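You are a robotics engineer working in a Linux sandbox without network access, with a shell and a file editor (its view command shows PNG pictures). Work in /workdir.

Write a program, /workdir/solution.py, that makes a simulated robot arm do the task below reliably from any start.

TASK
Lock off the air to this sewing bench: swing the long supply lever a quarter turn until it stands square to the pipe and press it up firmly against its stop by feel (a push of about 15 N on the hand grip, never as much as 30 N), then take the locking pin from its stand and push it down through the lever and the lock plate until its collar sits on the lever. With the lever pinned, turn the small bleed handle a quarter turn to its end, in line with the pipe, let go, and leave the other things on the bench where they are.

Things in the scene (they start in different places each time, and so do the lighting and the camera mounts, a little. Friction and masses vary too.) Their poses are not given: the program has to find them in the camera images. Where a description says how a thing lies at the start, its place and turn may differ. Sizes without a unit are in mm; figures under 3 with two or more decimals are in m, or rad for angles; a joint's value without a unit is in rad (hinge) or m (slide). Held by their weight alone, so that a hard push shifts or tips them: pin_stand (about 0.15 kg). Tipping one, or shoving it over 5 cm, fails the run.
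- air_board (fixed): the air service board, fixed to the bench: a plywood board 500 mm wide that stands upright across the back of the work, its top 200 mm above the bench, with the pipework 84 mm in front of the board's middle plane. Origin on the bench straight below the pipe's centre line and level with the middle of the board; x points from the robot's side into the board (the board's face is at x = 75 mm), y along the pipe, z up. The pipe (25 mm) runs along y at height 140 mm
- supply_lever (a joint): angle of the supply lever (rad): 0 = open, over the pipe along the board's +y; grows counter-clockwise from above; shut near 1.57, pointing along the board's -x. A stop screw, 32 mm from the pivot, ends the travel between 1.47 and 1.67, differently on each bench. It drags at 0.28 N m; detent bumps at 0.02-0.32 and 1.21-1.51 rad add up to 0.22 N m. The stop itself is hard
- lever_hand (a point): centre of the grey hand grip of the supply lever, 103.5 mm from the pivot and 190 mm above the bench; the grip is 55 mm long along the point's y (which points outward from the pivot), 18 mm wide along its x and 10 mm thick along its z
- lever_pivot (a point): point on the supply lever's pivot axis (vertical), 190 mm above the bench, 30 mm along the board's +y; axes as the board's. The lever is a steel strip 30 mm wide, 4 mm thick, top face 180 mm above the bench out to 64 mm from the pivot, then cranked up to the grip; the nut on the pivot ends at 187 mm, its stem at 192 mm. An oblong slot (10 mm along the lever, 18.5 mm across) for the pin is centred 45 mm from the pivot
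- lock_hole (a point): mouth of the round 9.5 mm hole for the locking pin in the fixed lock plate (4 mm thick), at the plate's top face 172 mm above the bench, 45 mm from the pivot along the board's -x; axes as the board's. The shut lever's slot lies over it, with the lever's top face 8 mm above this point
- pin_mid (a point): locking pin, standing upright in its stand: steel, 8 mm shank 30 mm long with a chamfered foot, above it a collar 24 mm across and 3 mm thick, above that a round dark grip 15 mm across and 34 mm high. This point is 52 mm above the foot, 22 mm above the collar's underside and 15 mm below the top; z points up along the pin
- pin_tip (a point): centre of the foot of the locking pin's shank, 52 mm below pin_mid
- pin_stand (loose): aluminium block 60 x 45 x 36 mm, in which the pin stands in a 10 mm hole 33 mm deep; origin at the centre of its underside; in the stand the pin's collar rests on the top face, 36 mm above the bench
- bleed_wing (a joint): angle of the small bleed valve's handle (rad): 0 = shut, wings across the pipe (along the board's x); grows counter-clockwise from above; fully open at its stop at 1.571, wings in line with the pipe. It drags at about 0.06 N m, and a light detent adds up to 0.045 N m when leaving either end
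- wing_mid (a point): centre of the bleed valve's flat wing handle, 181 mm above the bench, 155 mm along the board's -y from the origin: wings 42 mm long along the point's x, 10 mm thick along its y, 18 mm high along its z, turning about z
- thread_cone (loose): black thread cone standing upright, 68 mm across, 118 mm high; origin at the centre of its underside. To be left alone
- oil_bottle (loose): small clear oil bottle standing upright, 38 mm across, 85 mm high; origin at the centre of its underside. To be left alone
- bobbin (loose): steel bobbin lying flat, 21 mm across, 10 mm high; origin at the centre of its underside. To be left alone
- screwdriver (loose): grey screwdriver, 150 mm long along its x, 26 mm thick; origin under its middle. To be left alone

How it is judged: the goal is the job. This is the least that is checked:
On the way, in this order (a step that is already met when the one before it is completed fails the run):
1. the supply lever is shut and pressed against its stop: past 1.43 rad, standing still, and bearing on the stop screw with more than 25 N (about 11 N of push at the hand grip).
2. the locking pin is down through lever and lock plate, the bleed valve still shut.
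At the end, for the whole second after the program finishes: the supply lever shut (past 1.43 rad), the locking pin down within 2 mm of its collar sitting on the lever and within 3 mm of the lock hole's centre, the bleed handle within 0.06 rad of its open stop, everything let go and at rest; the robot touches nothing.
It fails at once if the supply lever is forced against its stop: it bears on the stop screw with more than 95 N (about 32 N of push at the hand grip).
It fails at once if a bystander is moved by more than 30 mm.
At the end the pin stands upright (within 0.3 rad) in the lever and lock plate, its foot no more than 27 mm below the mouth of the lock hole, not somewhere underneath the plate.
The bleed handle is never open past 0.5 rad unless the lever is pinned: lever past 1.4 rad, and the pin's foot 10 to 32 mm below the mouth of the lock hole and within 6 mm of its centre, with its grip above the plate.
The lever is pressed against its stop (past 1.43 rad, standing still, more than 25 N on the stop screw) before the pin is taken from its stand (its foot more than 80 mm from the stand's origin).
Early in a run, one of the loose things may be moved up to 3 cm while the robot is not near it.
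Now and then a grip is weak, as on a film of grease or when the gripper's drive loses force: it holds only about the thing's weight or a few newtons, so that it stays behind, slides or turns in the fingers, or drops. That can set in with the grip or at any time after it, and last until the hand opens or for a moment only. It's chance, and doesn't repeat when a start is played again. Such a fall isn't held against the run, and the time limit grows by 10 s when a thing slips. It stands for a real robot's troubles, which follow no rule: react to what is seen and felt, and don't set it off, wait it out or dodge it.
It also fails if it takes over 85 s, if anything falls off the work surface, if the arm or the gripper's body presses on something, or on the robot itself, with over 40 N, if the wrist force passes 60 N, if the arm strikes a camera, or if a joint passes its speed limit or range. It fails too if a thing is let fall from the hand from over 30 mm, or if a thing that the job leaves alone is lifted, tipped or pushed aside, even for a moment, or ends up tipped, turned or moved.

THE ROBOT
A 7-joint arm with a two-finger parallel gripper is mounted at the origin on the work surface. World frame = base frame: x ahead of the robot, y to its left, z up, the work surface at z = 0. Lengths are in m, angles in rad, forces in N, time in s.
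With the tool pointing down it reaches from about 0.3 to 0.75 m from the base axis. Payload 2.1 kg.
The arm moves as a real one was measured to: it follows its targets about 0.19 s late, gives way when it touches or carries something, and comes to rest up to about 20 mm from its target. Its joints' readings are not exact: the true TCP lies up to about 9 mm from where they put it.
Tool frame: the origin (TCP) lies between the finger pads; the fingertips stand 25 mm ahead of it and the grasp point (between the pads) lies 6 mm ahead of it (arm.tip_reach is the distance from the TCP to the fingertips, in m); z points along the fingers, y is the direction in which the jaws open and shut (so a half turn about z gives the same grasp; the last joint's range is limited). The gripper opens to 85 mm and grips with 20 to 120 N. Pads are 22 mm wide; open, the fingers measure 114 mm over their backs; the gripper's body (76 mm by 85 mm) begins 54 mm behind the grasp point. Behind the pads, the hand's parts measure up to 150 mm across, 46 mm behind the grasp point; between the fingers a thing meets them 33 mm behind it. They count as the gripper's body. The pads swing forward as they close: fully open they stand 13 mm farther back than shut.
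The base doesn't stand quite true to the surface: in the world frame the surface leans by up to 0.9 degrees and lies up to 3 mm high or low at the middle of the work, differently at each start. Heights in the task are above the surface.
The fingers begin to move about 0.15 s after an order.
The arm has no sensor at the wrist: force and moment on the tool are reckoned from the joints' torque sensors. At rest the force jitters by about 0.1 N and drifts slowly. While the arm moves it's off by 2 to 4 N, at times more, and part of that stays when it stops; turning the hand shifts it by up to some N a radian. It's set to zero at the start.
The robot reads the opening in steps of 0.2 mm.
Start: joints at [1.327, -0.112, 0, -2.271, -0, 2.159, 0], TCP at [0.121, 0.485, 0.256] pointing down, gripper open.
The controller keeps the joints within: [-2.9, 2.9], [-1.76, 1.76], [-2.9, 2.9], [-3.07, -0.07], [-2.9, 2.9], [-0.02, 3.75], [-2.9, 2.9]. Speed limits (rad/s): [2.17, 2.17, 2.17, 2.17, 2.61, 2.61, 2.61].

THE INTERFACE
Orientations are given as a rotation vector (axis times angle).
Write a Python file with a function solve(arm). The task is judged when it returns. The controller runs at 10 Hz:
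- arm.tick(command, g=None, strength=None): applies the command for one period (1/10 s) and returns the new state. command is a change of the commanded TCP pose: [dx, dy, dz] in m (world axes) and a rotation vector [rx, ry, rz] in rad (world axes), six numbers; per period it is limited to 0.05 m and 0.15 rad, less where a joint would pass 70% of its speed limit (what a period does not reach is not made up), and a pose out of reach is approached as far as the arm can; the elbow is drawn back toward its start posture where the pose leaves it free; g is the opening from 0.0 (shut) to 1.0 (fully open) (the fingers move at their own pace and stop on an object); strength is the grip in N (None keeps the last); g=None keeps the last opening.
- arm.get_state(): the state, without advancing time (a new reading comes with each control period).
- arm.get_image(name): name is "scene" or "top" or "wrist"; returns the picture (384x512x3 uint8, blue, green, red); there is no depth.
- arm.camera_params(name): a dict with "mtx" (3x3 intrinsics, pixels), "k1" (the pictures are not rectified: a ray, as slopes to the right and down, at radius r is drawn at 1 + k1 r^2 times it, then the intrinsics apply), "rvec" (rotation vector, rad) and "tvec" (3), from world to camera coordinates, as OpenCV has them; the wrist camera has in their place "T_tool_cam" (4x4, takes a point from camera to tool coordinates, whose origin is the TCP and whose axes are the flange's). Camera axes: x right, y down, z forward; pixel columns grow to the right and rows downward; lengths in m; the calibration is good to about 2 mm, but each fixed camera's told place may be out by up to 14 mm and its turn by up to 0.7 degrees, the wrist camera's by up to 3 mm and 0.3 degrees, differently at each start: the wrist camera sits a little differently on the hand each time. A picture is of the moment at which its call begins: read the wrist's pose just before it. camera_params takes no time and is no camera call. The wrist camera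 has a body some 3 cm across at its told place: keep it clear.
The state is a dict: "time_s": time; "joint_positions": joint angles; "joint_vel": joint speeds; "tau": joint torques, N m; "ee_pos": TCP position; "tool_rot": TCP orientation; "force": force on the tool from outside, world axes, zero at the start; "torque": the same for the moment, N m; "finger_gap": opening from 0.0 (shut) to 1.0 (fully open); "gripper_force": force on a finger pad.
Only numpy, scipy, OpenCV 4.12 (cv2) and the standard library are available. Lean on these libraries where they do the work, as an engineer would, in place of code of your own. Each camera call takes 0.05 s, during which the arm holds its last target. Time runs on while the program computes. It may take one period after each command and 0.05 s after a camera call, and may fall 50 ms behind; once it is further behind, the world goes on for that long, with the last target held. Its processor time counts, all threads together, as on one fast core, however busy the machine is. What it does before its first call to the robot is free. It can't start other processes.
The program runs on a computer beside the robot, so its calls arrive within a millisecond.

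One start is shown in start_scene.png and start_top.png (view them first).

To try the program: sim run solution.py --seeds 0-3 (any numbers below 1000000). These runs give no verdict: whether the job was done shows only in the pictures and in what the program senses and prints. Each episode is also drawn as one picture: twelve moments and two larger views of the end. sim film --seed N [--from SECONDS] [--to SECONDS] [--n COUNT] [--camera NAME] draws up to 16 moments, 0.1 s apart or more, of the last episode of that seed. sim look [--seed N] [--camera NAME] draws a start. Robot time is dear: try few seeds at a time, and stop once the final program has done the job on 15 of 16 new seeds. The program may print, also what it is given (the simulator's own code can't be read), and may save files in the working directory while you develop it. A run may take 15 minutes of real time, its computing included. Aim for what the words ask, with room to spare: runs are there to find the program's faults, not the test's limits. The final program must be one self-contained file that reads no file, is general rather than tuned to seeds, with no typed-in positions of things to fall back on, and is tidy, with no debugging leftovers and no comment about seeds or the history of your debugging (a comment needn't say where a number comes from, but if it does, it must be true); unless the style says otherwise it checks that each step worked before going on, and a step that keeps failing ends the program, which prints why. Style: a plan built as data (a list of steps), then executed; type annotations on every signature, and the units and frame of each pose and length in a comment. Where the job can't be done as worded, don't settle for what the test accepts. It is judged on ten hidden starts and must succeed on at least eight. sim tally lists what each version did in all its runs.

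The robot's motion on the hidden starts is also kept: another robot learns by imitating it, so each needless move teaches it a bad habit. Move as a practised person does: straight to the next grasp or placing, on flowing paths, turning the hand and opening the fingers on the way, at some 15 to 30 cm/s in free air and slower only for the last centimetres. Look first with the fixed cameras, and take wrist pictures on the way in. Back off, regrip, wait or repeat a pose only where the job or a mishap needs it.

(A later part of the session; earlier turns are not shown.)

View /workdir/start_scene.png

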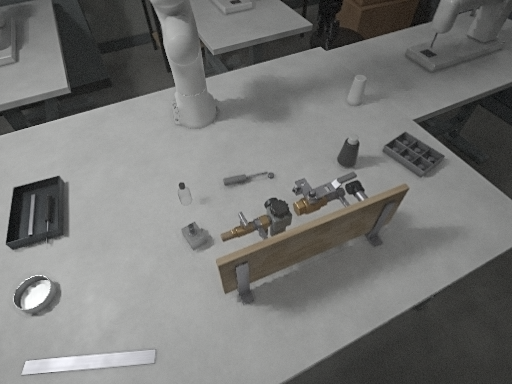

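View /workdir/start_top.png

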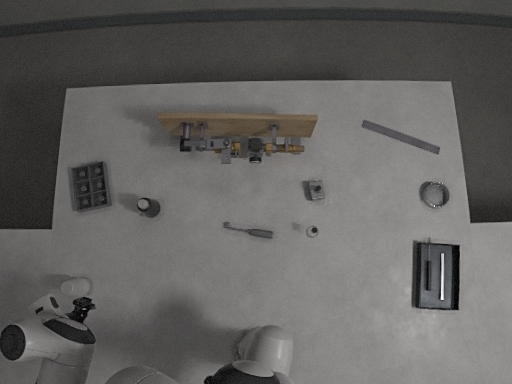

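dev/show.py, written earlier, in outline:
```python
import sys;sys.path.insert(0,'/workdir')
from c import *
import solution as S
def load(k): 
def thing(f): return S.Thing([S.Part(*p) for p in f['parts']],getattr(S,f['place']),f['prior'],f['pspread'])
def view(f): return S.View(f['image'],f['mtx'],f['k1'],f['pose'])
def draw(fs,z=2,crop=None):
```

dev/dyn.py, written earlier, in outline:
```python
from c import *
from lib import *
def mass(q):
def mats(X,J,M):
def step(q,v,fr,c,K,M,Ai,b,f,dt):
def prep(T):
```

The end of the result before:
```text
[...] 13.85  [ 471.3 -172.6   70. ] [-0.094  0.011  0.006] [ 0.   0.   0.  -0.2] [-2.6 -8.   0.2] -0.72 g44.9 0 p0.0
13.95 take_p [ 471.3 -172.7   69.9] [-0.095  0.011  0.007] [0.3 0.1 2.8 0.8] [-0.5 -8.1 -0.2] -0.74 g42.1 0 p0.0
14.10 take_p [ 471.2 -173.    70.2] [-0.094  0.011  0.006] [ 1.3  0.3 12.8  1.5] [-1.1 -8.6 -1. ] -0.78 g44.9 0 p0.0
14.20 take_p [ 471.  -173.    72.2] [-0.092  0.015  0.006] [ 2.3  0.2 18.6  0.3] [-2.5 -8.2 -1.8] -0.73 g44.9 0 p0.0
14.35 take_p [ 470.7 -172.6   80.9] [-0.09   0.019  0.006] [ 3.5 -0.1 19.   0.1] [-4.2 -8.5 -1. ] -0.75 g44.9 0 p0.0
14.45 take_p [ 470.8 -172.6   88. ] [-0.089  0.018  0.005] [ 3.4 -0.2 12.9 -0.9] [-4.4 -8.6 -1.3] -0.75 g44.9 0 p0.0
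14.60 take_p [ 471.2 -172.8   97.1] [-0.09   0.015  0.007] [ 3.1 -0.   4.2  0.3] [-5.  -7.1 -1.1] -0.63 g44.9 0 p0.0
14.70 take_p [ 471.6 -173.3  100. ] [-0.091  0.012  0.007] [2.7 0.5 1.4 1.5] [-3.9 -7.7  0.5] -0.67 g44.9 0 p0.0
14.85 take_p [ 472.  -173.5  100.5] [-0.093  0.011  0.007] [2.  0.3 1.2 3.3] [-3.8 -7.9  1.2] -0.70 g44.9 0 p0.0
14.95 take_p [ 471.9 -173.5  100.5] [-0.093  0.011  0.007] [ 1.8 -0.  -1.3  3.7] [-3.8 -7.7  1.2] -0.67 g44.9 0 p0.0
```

```bash
cd /workdir/dev; for f in t12 t13 t14; do echo "== $f"; cat $f.py; done; ls ../data/t | head -3; ls ../data/w | head -3
```

```text
== t12
from show import *
d=pickle.load(open(sorted(glob.glob('../data/p1_*'))[0],'rb'));P=d['wrist_p'];T=np.array(P['T_tool_cam'])
V=[S.View(cv2.imread(f'../data/w/{s}.png'),P['mtx'],P['k1'],T) for s in range(30)]
def parts(x,y0,y1,z0):
    o=[]
    for sd in(1,-1):
        o+=[S.Part('side',np.vstack([S.box((x,),sd*np.array([y0,y1]),(z0,7)),S.box((-8.7,),sd*np.array([y0,y1]),(9.7,))])),
            S.Part('h',S.box((-9,11),sd*np.array([47,60]),(-40,5)),weight=0),S.Part('h',S.box((-20,20),sd*np.array([30,60]),(-50,-30)),weight=0),S.Part('pad',S.box((-8.7,10.7),sd*np.array([42.5,48]),(-27,9.7)))]
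    return o
def run(pa,sel):
    R=[]
    for s in sel:
        v=V[s];p=S.Thing(pa,S.place_pads,np.zeros(3),np.full(3,.003))
        m=p.fit(v,[],(5,3,2),p.search(v,[],(.004,.004,.002),.0007));R.append(m)
    return R
for a in [(-10.9,43.7,49,-27.5),(-10.9,44,49.5,-27),(-10.9,43.7,48.5,-26),(-10.5,44,49,-26),(-10.5,44,49,-25)]:
    R=run(parts(*a),range(30));print(a,np.mean([m.share() for m in R]),np.min([m.share() for m in R]),np.mean([m.state for m in R],0)*1e3,np.std([m.state for m in R],0)*1e3)
pa=parts(-10.5,44,49,-26);R=run(pa,range(30));print(np.array([np.r_[-m.state*1e3,m.share()] for m in R]).round(2)[[0,1,2,3,4,5,22,24,27,28]])
mont([draw([dict(image=V[s].image,mtx=V[s].mtx,k1=V[s].k1,pose=T,parts=[(p.name,p.cloud,p.body,p.weight,p.solid) for p in pa],place='place_pads',prior=0,pspread=0,state=R[s].state,covers=[],t=0,share=R[s].share())],4,(0,255,370,384)) for s in(2,22,24)],1)
== t13
from show import *
from scipy.optimize import minimize
d=pickle.load(open(sorted(glob.glob('../data/p1_*'))[0],'rb'));P=d['wrist_p'];T=np.array(P['T_tool_cam'])
V=[S.View(cv2.imread(f'../data/w/{s}.png'),P['mtx'],P['k1'],T) for s in range(30)]
def parts(z1,y0,y1,z0,xn,xf,zt):
    o=[]
    for sd in(1,-1):
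        o+=[S.Part('side',np.vstack([S.box((-xf,),sd*np.array([y0,y1]),(z0,z1)),S.box((xn,),sd*np.array([y0,y1]),(zt,))])),
            S.Part('h',S.box((-9,11),sd*np.array([47,60]),(-40,5)),weight=0),S.Part('h',S.box((-20,20),sd*np.array([30,60]),(-50,-30)),weight=0),S.Part('pad',S.box((xn,xf),sd*np.array([42.5,48]),(-27,zt)))]
    return o
a=np.array([6,44,49,-26,-8.7,10.7,9.7]);pa=parts(*a);X=[]
for v in V:
    p=S.Thing(pa,S.place_pads,np.zeros(3),np.full(3,.003));X.append(p.fit(v,[],(5,3,2),p.search(v,[],(.004,.004,.002),.0007)).state)
X=np.array(X)
for it in range(12):
    pa=parts(*a);rows=[];b=[]
    for i,v in enumerate(V):
        f=lambda pa_,x:S.outline(v,pa_,S.place_pads(x),[],3.5)
        l=f(pa,X[i]);o,c=S.nearest_edges(v,l,2);w=np.sqrt(c)/(1+o**2);A=np.zeros((len(o),7+90))
        for k in range(3):A[:,7+3*i+k]=((v.project(l.points+X[i]+np.eye(3)[k]*1e-3)-l.pixels)*l.normals).sum(1)
        for k in range(7):
            pb=parts(*(a+np.eye(7)[k]*.05))
            for p0,p1 in zip(pa,pb):
                m=(l.names==p0.name)&(np.sign(l.points[:,1])==np.sign(p0.cloud[0,1]))
                if m.any():
                    sup=lambda cl:(v.project(cl+X[i])@l.normals[m].T).max(0);A[m,k]=(sup(p1.cloud)-sup(p0.cloud))/.05
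        rows.append(A*w[:,None]);b.append(o*w)
    rows.append(np.c_[np.zeros((90,7)),np.eye(90)*.4]);b.append(-X.ravel()*1e3*.4)
    rows.append(np.c_[np.zeros((3,7)),np.tile(np.eye(3),30)*.15]);b.append(-X.sum(0)*1e3*.15)
    dx=np.linalg.lstsq(np.vstack(rows),np.concatenate(b),rcond=None)[0];a+=dx[:7];X+=dx[7:].reshape(-1,3)*1e-3
print(a,X.mean(0)*1e3)
pa=parts(*a);R=[]
for v in V:
    p=S.Thing(pa,S.place_pads,np.zeros(3),np.full(3,.003));R.append(p.fit(v,[],(5,3,2),p.search(v,[],(.004,.004,.002),.0007)))
print(np.array([np.r_[-m.state*1e3,m.share()] for m in R]).round(2))
== t14
from show import *
d=load('1126');F=[f for f in d['fits'] if f['place']=='place_held_pin'];e=load('1202');G=[f for f in e['fits'] if f['place']=='place_held_pin']
mont([draw([f],6,(130,200,260,345)) for f in (F[2],F[3],F[-1],G[2],G[3],G[-1])],3)
mont([draw([f for f in x['fits'] if f['t']>18][i:i+1],2) for x in(d,e) for i in (-4,-1)],2,'/tmp/b.png')
0.png
1.png
10.png
0.png
1.png
10.png
```

```bash
cd /workdir/dev; cat > t17.py <<'E'
from show import *
d=load('1126');P=d['top_p'];pose=np.linalg.inv(S.transform(P['tvec'],P['rvec']));R=[]
for s in range(72):
    top=S.View(cv2.imread(f'../data/t/{s}.png'),P['mtx'],P['k1'],pose)
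    b,_=S.find_board(top,top);B=S.place_board(b)[0]
    ahead = top.mask([S.box((260, 700), (-500, 500), (60,))])
    pw = top.mask([S.apply(B, np.vstack([S.PLANK.cloud, S.box((-18, 18), (-215, 185), (125, 190)), S.box((-58,), (15, 45), (172,))]))])
    st=S.find_stands(top,ahead>pw,0.)[0];l=S.apply(np.linalg.inv(B),st[:3]);R.append([s,*l[:2]*1e3,*st[:2]*1e3,b[5]*1e3,*b[:2]*1e3])
R=np.array(R);np.save('stands.npy',R);print(R[np.argsort(abs(R[:,2]))].round().astype(int))
E
python3 t17.py
```

```text
[[  29 -163  -93  354 -188 -227  534 -135]
 [  46  -57 -148  501 -187   18  556  -37]
 [   5 -152  151  414  255  -24  562  101]
 [  33 -265  163  430  232 -154  667   31]
 [  38 -226  188  399  242   -2  625   53]
 [  63  -61  194  434  344   98  514  157]
 [   4 -190  196  480  266 -289  607   24]
 [  69 -135  208  454  267   57  601   66]
 [  47  -47 -219  579 -209 -160  660    0]
 [  70 -245 -219  453 -336  191  652  -75]
 [   0 -124  225  525  323 -207  600   77]
 [  52 -234  228  400  258 -122  605    3]
 [  35  -49  233  544  286  135  624   62]
 [  28 -260  235  446  215 -306  623  -88]
 [  30  -90 -240  385 -330    5  474  -90]
 [  66 -125  242  574  316  -47  688   69]
 [  17 -199 -244  387 -330 -111  612 -110]
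 [  43 -175 -245  345 -335   52  507  -82]
 [  18 -227  250  473  377 -221  640   83]
 [  34  -26  254  492  293   71  535   42]
 [  24 -123 -254  517 -355  -49  652 -108]
 [  37  -22  255  436  326   78  479   74]
 [  68  -72 -260  495 -248  -70  586    7]
 [  32 -116 -274  577 -276  -81  716  -12]
 [  60  -18  275  432  233  153  491  -36]
 [  55 -174 -276  427 -268 -161  643  -23]
 [  57 -189  277  475  201 -127  627  -98]
 [  61 -145 -283  372 -357   52  503  -67]
 [  42  -58  294  424  279  165  530   -2]
 [   3 -258 -304  382 -307  -20  646   -8]
 [   2 -126  310  487  326 -102  581    5]
 [  54    6 -313  497 -417    3  491 -103]
 [  71 -184  316  458  315   29  651    4]
 [  25   60 -323  526 -266  -91  495   62]
 [  31 -290 -324  376 -311   55  647   28]
 [  15  -76 -325  399 -354 -250  553  -58]
 [  13 -256  335  458  339 -120  673  -24]
 [  23   71 -343  530 -349 -219  535    1]
 [  40  -82 -348  366 -381 -223  523  -59]
 [   1  -33  354  507  332  183  605  -10]
 [  10 -109 -356  387 -368 -212  568  -42]
 [  21    9 -357  506 -302  -29  507   54]
 [  53   -9  358  599  417  156  664   64]
 [  11 -393  372  378  377 -275  655  -88]
 [  27 -201  380  363  361 -104  523  -38]
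 [  39 -171 -383  412 -261  -45  600  114]
 [   8 -241 -388  378 -381  178  546   43]
 [  22 -245  391  404  324  -31  637  -75]
 [  64  -24 -393  540 -336 -114  608   51]
 [  67  -25  394  483  329  -92  471  -66]
 [  14  -49 -405  535 -341   89  548   67]
 [  50   63  410  501  370  144  497  -45]
 [  26   -4  412  504  398   26  518  -14]
 [  65 -295  414  388  357 -189  601 -104]
 [  56 -124  418  468  424   85  627   18]
 [  45   -9  422  533  291   49  562 -130]
 [   6  -58 -423  435 -332 -105  538   83]
 [  58 -228 -428  316 -294 -302  661   46]
 [  51 -252  432  343  352 -116  543 -106]
 [  44   10  433  495  303  210  576 -122]
 [  19   29 -434  516 -308 -182  567  124]
 [  59 -141 -437  376 -394   11  513   45]
 [  41  -52  440  552  416   98  646  -17]
 [  48 -292 -454  394 -378  -43  706   63]
 [  20 -134  455  535  382  -39  651  -78]
 [  62 -264  486  371  419  -19  625  -72]
 [  49 -262 -494  309 -402  -56  598   77]
 [  16 -119 -507  463 -430 -186  673   46]
 [   9  -70 -511  504 -421  121  512   95]
 [  36 -171 -518  531 -404   78  662  126]
 [   7   65 -521  430 -424 -247  494   97]
 [  12   -8 -583  400 -431  -88  459  149]]
```

```bash
cd /workdir/dev; cat > t18.py <<'E'
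from show import *
np.set_printoptions(precision=1,linewidth=200)
d=load(sys.argv[1]);t0,t1=map(float,sys.argv[2:4])
for r in d['t']:
    s=r['s']
    if t0<=s['time_s']<=t1:
        tw=(S.attitude(r['target'])*Rot.from_rotvec(s['tool_rot']).inv()).as_rotvec();J=S.jacobian(s['joint_positions'],s['ee_pos'])
        off=np.r_[r['sent'][0]-s['ee_pos'],(r['sent'][1]*Rot.from_rotvec(s['tool_rot']).inv()).as_rotvec()]
        tq=(S.JOINT_STIFFNESS+J.T@S.TOOL_STIFFNESS@J)@np.linalg.pinv(J)@off
        print('%.2f'%s['time_s'],r['fn'][0][:3] if r['fn'] else '','z%.0f'%(s['ee_pos'][2]*1e3),(r['target']-r['st'])[:3]*1e3,tw*1e3,'q',(s['joint_positions']*1e3).round().astype(int),'tq/f',tq/S.FRICTION)
E
python3 show.py 3525 t | awk '{print $1,$2}' | uniq -f1; python3 t18.py 3525 15.5 22
```

```text
0.25 shut_l
8.45 take_p
13.20 carry_
13.40 [
13.80 take_p
16.55 carry_
19.70 insert
28.40 confir
28.75 open_b
15.55 tak z63 [ 3.2 -0.5  1.9] [-4.3 -3.5 -0.4] q [ -570   209   -85 -2468    42  2671  -718] tq/f [ 1.2 -2.2  0.5  2.1  0.6 -0.7  1. ]
15.70 tak z65 [1.4 1.6 0.5] [-1.6 -0.1 -0. ] q [ -571   209   -85 -2464    42  2671  -718] tq/f [ 2.6 -1.8  0.8  1.2 -0.4 -1.   1.1]
15.80 tak z65 [ 0.3  2.  -0. ] [-0.6  1.5 -0.7] q [ -571   209   -84 -2462    42  2671  -718] tq/f [ 2.5 -1.8  0.7 -0.8 -0.3 -0.9  1.2]
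15.95 tak z65 [-0.6  1.   0.1] [-1.   1.8 -1.8] q [ -571   209   -82 -2462    42  2671  -717] tq/f [ 1.8 -1.8 -0.5 -1.  -0.6  0.2  1.3]
16.05 tak z65 [-0.8  0.6  0.2] [-1.3  1.7 -1.2] q [ -571   209   -81 -2462    42  2671  -716] tq/f [ 0.5 -1.4 -0.4 -0.6 -0.3 -0.   0.4]
16.15 tak z65 [-0.6  0.6  0.3] [-1.7  1.5 -0.9] q [ -572   209   -80 -2463    42  2671  -716] tq/f [ 0.5 -1.3 -0.3 -0.4 -0.3 -0.1  0.4]
16.25 tak z65 [-0.4  0.8  0.4] [-2.1  1.7  0.1] q [ -575   209   -78 -2463    42  2671  -716] tq/f [ 0.8 -1.4 -0.2 -0.4 -0.4 -0.1  0.4]
16.35 tak z65 [-0.3  1.1  0.2] [-2.3  2.3  0.9] q [ -579   208   -75 -2463    42  2671  -716] tq/f [ 1.1 -1.3 -0.1 -0.4 -0.5 -0.1  0.5]
16.45 tak z65 [-0.3  1.1  0.2] [-2.7  2.6  1.1] q [ -581   208   -73 -2463    42  2671  -716] tq/f [ 1.1 -1.1 -0.2 -0.5 -0.7 -0.   0.5]
16.55 car z65 [-0.3  1.   1.7] [-3.   2.8  1.2] q [ -583   208   -71 -2463    42  2671  -716] tq/f [ 1.8 -2.2 -1.1 -0.8 -1.4 -1.1  1.2]
16.65 car z65 [-0.4  1.1  4.8] [-2.6  2.9  0.5] q [ -583   208   -71 -2463    41  2671  -716] tq/f [ 1.9 -3.1 -1.3 -0.6 -1.5 -1.4  1.3]
16.75 car z66 [-0.4  0.9  9.2] [-2.2  2.  -0.3] q [ -583   206   -71 -2463    38  2668  -714] tq/f [ 1.9 -4.3 -1.5 -0.2 -1.6 -1.7  1.5]
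16.85 car z69 [-0.3  0.5 13.9] [-3.   0.5 -0.1] q [ -583   198   -70 -2463    36  2659  -711] tq/f [ 1.7 -5.5 -1.6  0.4 -1.7 -1.9  1.5]
16.95 car z74 [-0.2  0.  21.4] [-4.2 -0.7  0.1] q [ -584   185   -70 -2463    33  2644  -708] tq/f [ 1.5 -7.4 -1.8  1.2 -1.9 -2.2  1.5]
17.10 car z87 [ 0.1 -0.1 38.4] [-5.3 -1.   0.1] q [ -586   153   -69 -2463    28  2611  -705] tq/f [  1.4 -11.6  -1.8   3.5  -2.4  -3.2   1.7]
17.20 car z99 [ 1.1 -0.9 49.7] [-8.6 -3.8 -0.2] q [ -587   120   -69 -2461    24  2573  -703] tq/f [  1.1 -14.2  -1.5   7.3  -2.6  -3.6   1.8]
17.30 car z120 [ 0.3 -1.1 53.7] [-13.1  -7.1  -1. ] q [ -588    75   -68 -2449    19  2511  -699] tq/f [  0.3 -15.   -1.2   8.3  -2.7  -3.7   1.8]
17.45 car z159 [ 3.3 13.2 39.2] [-13.4  -1.3  -1.1] q [ -590     1   -66 -2418    15  2410  -695] tq/f [  7.2 -11.5   6.7   4.5  -1.8  -3.3   2.5]
17.55 car z181 [ 9.3 23.3 28.4] [-13.4   3.4   0.3] q [ -590   -44   -58 -2406    14  2357  -685] tq/f [12.6 -8.9 12.6  2.3 -1.  -2.9  3.1]
17.65 car z199 [16.4 31.6 17. ] [-13.    5.8   1.3] q [ -590   -86   -35 -2403    14  2313  -660] tq/f [17.6 -6.1 17.9  1.   0.1 -2.3  3.6]
17.80 car z217 [23.7 39.9  6.2] [-7.5  8.6 -0.6] q [ -573  -130     6 -2403    14  2275  -604] tq/f [22.8 -3.2 22.6  0.2  3.5 -1.8  4.1]
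17.90 car z222 [26.2 43.1  5.4] [-3.7  9.4  1.7] q [ -552  -143    32 -2403    14  2264  -555] tq/f [24.5 -2.7 24.1  2.6  4.2 -1.7  4.1]
18.00 car z225 [25.6 41.4  6.5] [-1.7  8.3  2.8] q [ -525  -147    63 -2398    16  2254  -497] tq/f [23.6 -2.6 23.1  3.7  4.3 -1.7  3.9]
18.15 car z232 [24.6 39.7  6.2] [ 1.3  9.1 -0.1] q [ -483  -147   106 -2377    20  2235  -418] tq/f [22.4 -2.1 22.   4.6  4.4 -1.6  3.8]
18.25 car z238 [26.7 42.   5.5] [ 2.3 10.5  1.6] q [ -460  -147   129 -2362    23  2221  -371] tq/f [23.4  0.3 23.1  5.3  4.5 -1.5  3.9]
18.35 car z243 [27.4 41.3  4.1] [ 3.3 10.7  2.7] q [ -434  -142   156 -2340    25  2204  -319] tq/f [23.   1.1 22.7  5.9  4.4 -1.2  3.8]
18.50 car z249 [27.5 40.7  5.2] [ 2.6 10.2  0.8] q [ -393  -119   190 -2297    25  2183  -244] tq/f [22.4  1.3 22.   7.   4.1 -1.1  3.8]
18.60 car z252 [28.8 43.   6.9] [0.  9.1 2.7] q [ -369   -99   209 -2267    25  2170  -199] tq/f [23.3  1.2 23.3  7.9  2.1 -1.1  3.9]
18.70 car z256 [28.5 41.4  7.1] [-3.4  7.7  2.6] q [ -341   -74   230 -2226    24  2151  -149] tq/f [22.4  1.3 22.3  8.4  1.4 -0.9  3.9]
18.85 car z263 [29.  38.7  6.9] [-3.5  7.  -2.1] q [ -295   -34   257 -2160    14  2123   -74] tq/f [21.   1.7 20.2  9.2  0.8 -0.8  4. ]
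18.95 car z267 [28.6 36.5  6.4] [-2.5  5.9 -2.2] q [ -268    -6   270 -2116     4  2105   -29] tq/f [20.   1.9 18.6  9.3  0.4 -0.7  3.8]
19.10 car z274 [21.9 22.3  2. ] [-1.7  7.1 -4.9] q [ -223    42   286 -2040   -12  2075    38] tq/f [12.8  2.3 11.1  7.2 -0.6 -0.9  3. ]
19.20 car z276 [14.5  8.9 -2.2] [-1.7  6.7 -5.8] q [ -199    71   290 -1999   -21  2061    70] tq/f [ 4.8  2.2  3.5  4.4 -1.4  0.6  2.2]
19.35 car z275 [ 5.5 -2.5 -8.6] [-3.2 11.3 -5.9] q [ -178   104   290 -1962   -30  2060    96] tq/f [-1.2  2.6 -1.7 -0.7 -1.9  0.6 -0.1]
19.45 car z271 [  4.8  -3.  -10.5] [-3.6  5.1 -7.7] q [ -175   115   289 -1959   -32  2061    96] tq/f [-2.4  2.6 -2.8 -1.4 -1.9  1.1 -0.1]
19.60 car z263 [  3.1  -0.1 -10.7] [-4.7  1.  -3.3] q [ -170   131   277 -1959   -34  2072    96] tq/f [ 0.1  2.4 -1.  -1.9 -1.6  1.3  1.5]
19.70 ins z257 [ 1.9  1.1 -7.8] [-5.6  0.6 -0.9] q [ -164   140   269 -1961   -35  2083    97] tq/f [ 1.2  1.7 -0.1 -1.7 -1.6  1.1  1.5]
19.85 ins z249 [ 1.7  0.7 -1.7] [-5.1 -1.8  0.4] q [ -150   150   256 -1968   -36  2098   100] tq/f [ 1.   0.3 -0.2 -0.1 -1.5  0.9  1.4]
19.95 ins z247 [ 1.7 -0.2  0.2] [-4.5 -3.3  0.4] q [ -142   154   249 -1969   -37  2102   101] tq/f [ 0.2 -0.2 -0.3  1.4 -1.2 -0.7  0.2]
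20.10 ins z246 [ 1.8 -0.2  0.7] [-3.1 -4.3  0. ] q [ -131   155   239 -1969   -37  2102   101] tq/f [ 0.2 -0.4 -0.5  1.6 -1.1 -0.1  0.9]
20.20 ins z246 [1.8 0.1 0.9] [-2.2 -4.3  0.5] q [ -125   155   233 -1969   -37  2102   101] tq/f [ 0.3 -0.3 -0.3  1.7 -0.9 -0.8  0.6]
20.35 ins z246 [1.6 0.7 0.9] [-0.6 -3.6  1.2] q [ -115   155   222 -1968   -37  2102   101] tq/f [ 0.7 -0.2 -0.1  1.8 -0.9 -0.9  0.7]
20.45 ins z246 [1.3 0.7 0.6] [ 0.2 -2.9  1.2] q [ -109   155   216 -1968   -37  2102   101] tq/f [ 0.7 -0.1 -0.1  1.8 -0.8 -1.   1.1]
20.60 ins z247 [0.8 0.7 0.3] [ 1.6 -1.8  1.1] q [  -99   155   206 -1966   -37  2102   101] tq/f [ 0.7  0.1 -0.1  1.7 -0.7 -1.1  1.2]
20.70 ins z247 [0.6 0.7 0.2] [ 2.4 -1.3  0.9] q [  -93   155   200 -1966   -37  2102   101] tq/f [ 0.6  0.2 -0.   1.7 -0.3 -1.1  1.1]
20.85 ins z247 [0.  1.  0.2] [ 3.5 -0.9  1.3] q [  -84   156   191 -1964   -37  2102   101] tq/f [ 0.8 -0.2  0.1  1.3 -0.3 -0.7  1.2]
20.95 ins z247 [-0.1  1.2  0.4] [ 4.3 -1.   1.5] q [  -79   156   186 -1964   -37  2102   101] tq/f [ 0.8 -1.3  0.4  0.3  0.3 -0.9  1.4]
21.10 ins z247 [-0.1  1.3  0.5] [ 5.5 -0.9  3.3] q [  -72   156   179 -1964   -37  2102   103] tq/f [ 0.8 -1.3  0.5  0.8  0.6 -0.7  1.3]
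21.20 ins z246 [-0.1  1.4  0.5] [ 6.2 -0.8  4.7] q [  -67   156   174 -1964   -37  2102   105] tq/f [ 0.7 -1.2  0.6  0.7  0.5 -1.1  0.7]
21.35 ins z246 [-0.1  1.6  0.6] [ 7.3 -0.6  5. ] q [  -60   156   167 -1964   -37  2102   105] tq/f [ 0.9 -1.4  0.7  0.9  0.8 -1.   1.3]
21.45 ins z246 [-0.1  1.8  0.6] [ 8.  -0.6  5.7] q [  -56   156   163 -1964   -37  2102   105] tq/f [ 0.8 -1.5  0.9  0.9  1.7 -1.2  1.2]
21.60 ins z246 [-0.1  1.6  0.7] [ 4.3 -1.3 10.1] q [  -50   156   156 -1964   -31  2102   106] tq/f [ 0.7 -1.6  1.2  1.   1.3 -1.1 -0.3]
21.70 ins z246 [-0.1  1.7  0.8] [ 3.2 -1.6 11.9] q [  -48   156   152 -1964   -29  2102   106] tq/f [ 1.  -1.4  1.1  1.5 -0.4 -1.6 -0.9]
21.85 ins z247 [0.3 1.3 0.3] [ 4.4 -3.5  9.6] q [  -41   156   147 -1962   -29  2098   104] tq/f [ 0.5 -1.3  1.1  1.5  0.4 -1.5 -1.2]
21.95 ins z247 [ 0.2  0.8 -0.4] [ 4.9 -3.8  5.5] q [  -37   156   144 -1960   -29  2095   101] tq/f [ 0.3 -0.6  0.4  0.2  0.3  0.5 -0. ]
```

```bash
cd /workdir/dev; cat > dyn3.py <<'E'
from dyn import *
from show import load
Q0=np.array([1.327,-0.112,0,-2.271,0,2.159,0])
def ik(qc,p,R,k):
    J=fk(qc,L)[2];N=np.eye(7)-np.linalg.pinv(J)@J;qc=qc-N[:,2]*k*qc[2]
    for _ in range(3):
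        pp,RR,J=fk(qc,L);qc=qc+np.linalg.pinv(J)@np.r_[p-pp,(R*Rot.from_matrix(RR).inv()).as_rotvec()]
    return qc
def cmds(d,k):
    qc=Q0.copy();o=[]
    for r in d['t']: qc=ik(qc,*r['sent'],k);o.append(qc)
    return np.array(o)
if __name__=='__main__':
  for key in('3208','3525','4201','1126'):
    d=load(key);Q=np.array([r['s']['joint_positions'] for r in d['t']])
    for k in(.03,.04,.05,.06,.07):
        C=cmds(d,k);print(key,k,np.round(np.median(abs(C[:-2,2]-Q[2:,2])),4),np.round(np.percentile(abs(C[:-2,2]-Q[2:,2]),90),4),end=' | ')
    print()
  d=load('3525');Q=np.array([r['s']['joint_positions'] for r in d['t']]);C=cmds(d,.05);print(np.c_[C[::8,2],Q[::8,2]].T)
E
python3 dyn3.py
```

```text
3208 0.03 0.0559 0.1379 | 3208 0.04 0.0296 0.0898 | 3208 0.05 0.015 0.0547 | 3208 0.06 0.0144 0.0301 | 3208 0.07 0.0101 0.026 | 
3525 0.03 0.0875 0.2021 | 3525 0.04 0.0554 0.1252 | 3525 0.05 0.0316 0.0744 | 3525 0.06 0.0161 0.0393 | 3525 0.07 0.0102 0.0158 | 
4201 0.03 0.1294 0.1784 | 4201 0.04 0.0775 0.1128 | 4201 0.05 0.0433 0.0669 | 4201 0.06 0.0209 0.0333 | 4201 0.07 0.0067 0.0177 | 
1126 0.03 0.0512 0.1269 | 1126 0.04 0.0253 0.0877 | 1126 0.05 0.012 0.0547 | 1126 0.06 0.0127 0.0269 | 1126 0.07 0.0105 0.0202 | 
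[[-0.0093 -0.1386 -0.2645 -0.3576 -0.2824 -0.2354 -0.1449 -0.1564 -0.1414 -0.1267 -0.0816 -0.2177 -0.4179 -0.3242 -0.2761 -0.2452 -0.2183 -0.1672 -0.1471
  -0.1346 -0.0114  0.2129  0.222   0.181   0.1486  0.1209  0.0972  0.0809  0.0648  0.0536  0.0429  0.034   0.0134 -0.0798 -0.064   0.0128  0.1158  0.1035
   0.0904]
 [-0.0001 -0.1098 -0.2165 -0.3096 -0.2515 -0.1899 -0.0953 -0.0875 -0.088  -0.0727 -0.0537 -0.1376 -0.3262 -0.2939 -0.2174 -0.1693 -0.1338 -0.1032 -0.0811
  -0.0705  0.0058  0.2302  0.2688  0.2003  0.1524  0.1157  0.0879  0.0698  0.0547  0.0438  0.0349  0.032   0.02   -0.0934 -0.0827 -0.0289  0.0759  0.0916
   0.0875]]
```

```bash
cd /workdir/dev; cat > dyn4.py <<'E'
from dyn3 import *
import multiprocessing as mp
def sim(X,t,Q,V,QC,Js,Ms,seg):
    n=len(X);out=[];dt=.0125
    for a,b in seg:
        q=np.tile(Q[a],(n,1));v=np.tile(V[a],(n,1));fr=q*0
        for i in range(a+1,b):
            J=Js[i];K,D,M,bb=mats(X,J,Ms[i]);Ai=np.linalg.inv(M+dt*D+dt*dt*K);N=np.eye(7)-np.linalg.pinv(J)@J
            for k in range(int(round((t[i]-t[i-1])/dt))):
                tt=t[i-1]+(k+1)*dt;al=np.clip((tt-(t[i]-.1)-X[:,5:6])/.05+.5,0,1)
                c=QC[i]*al+QC[i-1]*(1-al)
                q,v=step(q,v,fr,c,K,M,Ai,bb,X[:,6:13],dt)
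            e=q-Q[i];out.append(np.c_[e@J.T*np.r_[1e3,1e3,1e3,200,200,200],(e@N)[:,2]*60])
    return np.array(out).transpose(1,0,2)
def job(key):
    d=load(key);T=d['t'];Q=np.array([r['s']['joint_positions'] for r in T]);V=np.array([r['s']['joint_vel'] for r in T]);t=np.array([r['s']['time_s'] for r in T])
    ks=(.065,.07,.075,.08,.09,.1);er=[np.mean(abs(cmds(d,k)[:-2,2]-Q[2:,2])) for k in ks];QC=cmds(d,.075)
    ok=np.array([r['free'] and r['fn']!=[] and not(key in('4201','2134') and r['fn'][0]=='take_pin' and r['s']['ee_pos'][2]<.11) for r in T]);seg=[];a=None
    for i,o in enumerate(list(ok)+[False]):
        if o and a is None:a=i
        if not o and a is not None:
            if i-a>12:seg.append((a+1,i-2))
            a=None
    Js=[fk(q,L)[2] for q in Q];Ms=[mass(q) for q in Q]
    SC=np.r_[200,8,20,1,.1,.03,np.ones(7)*.3,np.ones(7)*.2,np.ones(7)*2,1,np.ones(7)*.2];X0=np.load('x2.npy');x=X0.copy()
    for it in range(12):
        Xs=np.vstack([x,x+np.diag(SC*.04)]);r=sim(Xs,t,Q,V,QC,Js,Ms,seg).reshape(len(Xs),-1)
        Jc=(r[1:]-r[0]).T/.04;w=1/np.sqrt(1+abs(r[0]));Jw=Jc*w[:,None]
        x=x+SC*np.linalg.solve(Jw.T@Jw+np.eye(len(x))*13,-Jw.T@(r[0]*w)-3*(x-X0)/SC);x[4]=max(x[4],.02)
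    np.save(f'xr_{key}.npy',x)
    return f"{key} {np.round(er,4)} res {r[0].reshape(-1,7).std(0).round(2)}\n{x[:6].round(3)} f {x[6:13].round(2)} b {x[13:20].round(2)} sag {x[27]:.2f}\n visc {x[20:27].round(1)} kq {(x[28:]*KQ).round()}"
if __name__=='__main__':
    for o in mp.get_context('fork').Pool(4).map(job,sys.argv[1:]):print(o)
E
sed -i '1a import sys' dyn4.py; OMP_NUM_THREADS=1 timeout 1500 python3 dyn4.py 3208 3525 4201 2134 1126 1202
```

```text
3208 [0.0136 0.0122 0.0136 0.0169 0.0236 0.0296] res [0.93 1.14 0.84 0.72 0.86 0.42 0.6 ]
[270.115   5.899  24.349   0.876   0.063   0.124] f [0.27 0.84 0.71 0.69 0.78 1.35 0.33] b [-0.1   0.14 -0.21  0.37 -0.15  0.38 -0.03] sag 1.36
 visc [5.7 2.  2.3 0.3 4.1 3.2 0. ] kq [47. 38. 60. 17. 41. 41.  9.]
3525 [0.0131 0.0097 0.0102 0.0151 0.0248 0.0333] res [0.81 1.12 0.81 0.78 0.56 0.37 0.31]
[258.462   8.395  24.372   1.273   0.055   0.123] f [0.44 0.84 0.58 0.62 0.78 1.41 0.36] b [-0.34  0.11 -0.05  0.29  0.03  0.38 -0.05] sag 1.29
 visc [ 5.   1.2  2.6 -0.4  3.5  2.3 -0.1] kq [50. 35. 62. 16. 39. 41.  9.]
4201 [0.0132 0.0086 0.0106 0.0148 0.0229 0.0303] res [1.1  1.02 1.39 0.74 0.73 0.4  0.38]
[261.016   7.65   26.259   1.133   0.072   0.115] f [0.35 0.82 0.62 0.64 0.74 1.35 0.32] b [-0.25  0.13  0.02  0.32 -0.1   0.3  -0.05] sag 1.40
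 visc [4.2 1.1 3.  0.5 4.5 2.5 0.1] kq [48. 35. 60. 19. 35. 40.  9.]
2134 [0.0169 0.0091 0.0068 0.0112 0.0231 0.0342] res [1.06 1.06 0.7  0.93 0.8  0.33 0.29]
[263.964   8.753  24.385   1.278   0.08    0.121] f [0.23 0.76 0.74 0.65 0.8  1.31 0.37] b [-0.23  0.05  0.02  0.33 -0.03  0.38 -0.07] sag 1.20
 visc [5.7 1.4 1.9 0.9 2.8 3.1 0. ] kq [48. 36. 64. 18. 40. 41.  9.]
1126 [0.0118 0.0108 0.012  0.015  0.0212 0.0265] res [0.78 1.13 1.02 0.59 0.86 0.39 0.42]
[275.608   8.275  26.032   1.269   0.059   0.125] f [0.25 0.83 0.72 0.61 0.74 1.34 0.41] b [-0.07  0.15 -0.12  0.4  -0.14  0.43 -0.03] sag 1.52
 visc [ 4.9  2.3  1.  -0.3  4.7  2.5 -0.1] kq [48. 37. 62. 16. 37. 41. 10.]
1202 [0.0134 0.0116 0.013  0.0161 0.0228 0.0291] res [0.88 1.06 1.   0.77 0.59 0.3  0.61]
[280.531   7.281  26.943   1.083   0.079   0.125] f [0.19 0.89 0.65 0.67 0.71 1.37 0.35] b [-0.02  0.13 -0.14  0.36 -0.08  0.45 -0.05] sag 1.49
 visc [ 5.   1.9  1.3 -0.4  4.3  2.8  0.1] kq [48. 38. 62. 16. 40. 42. 10.]
```

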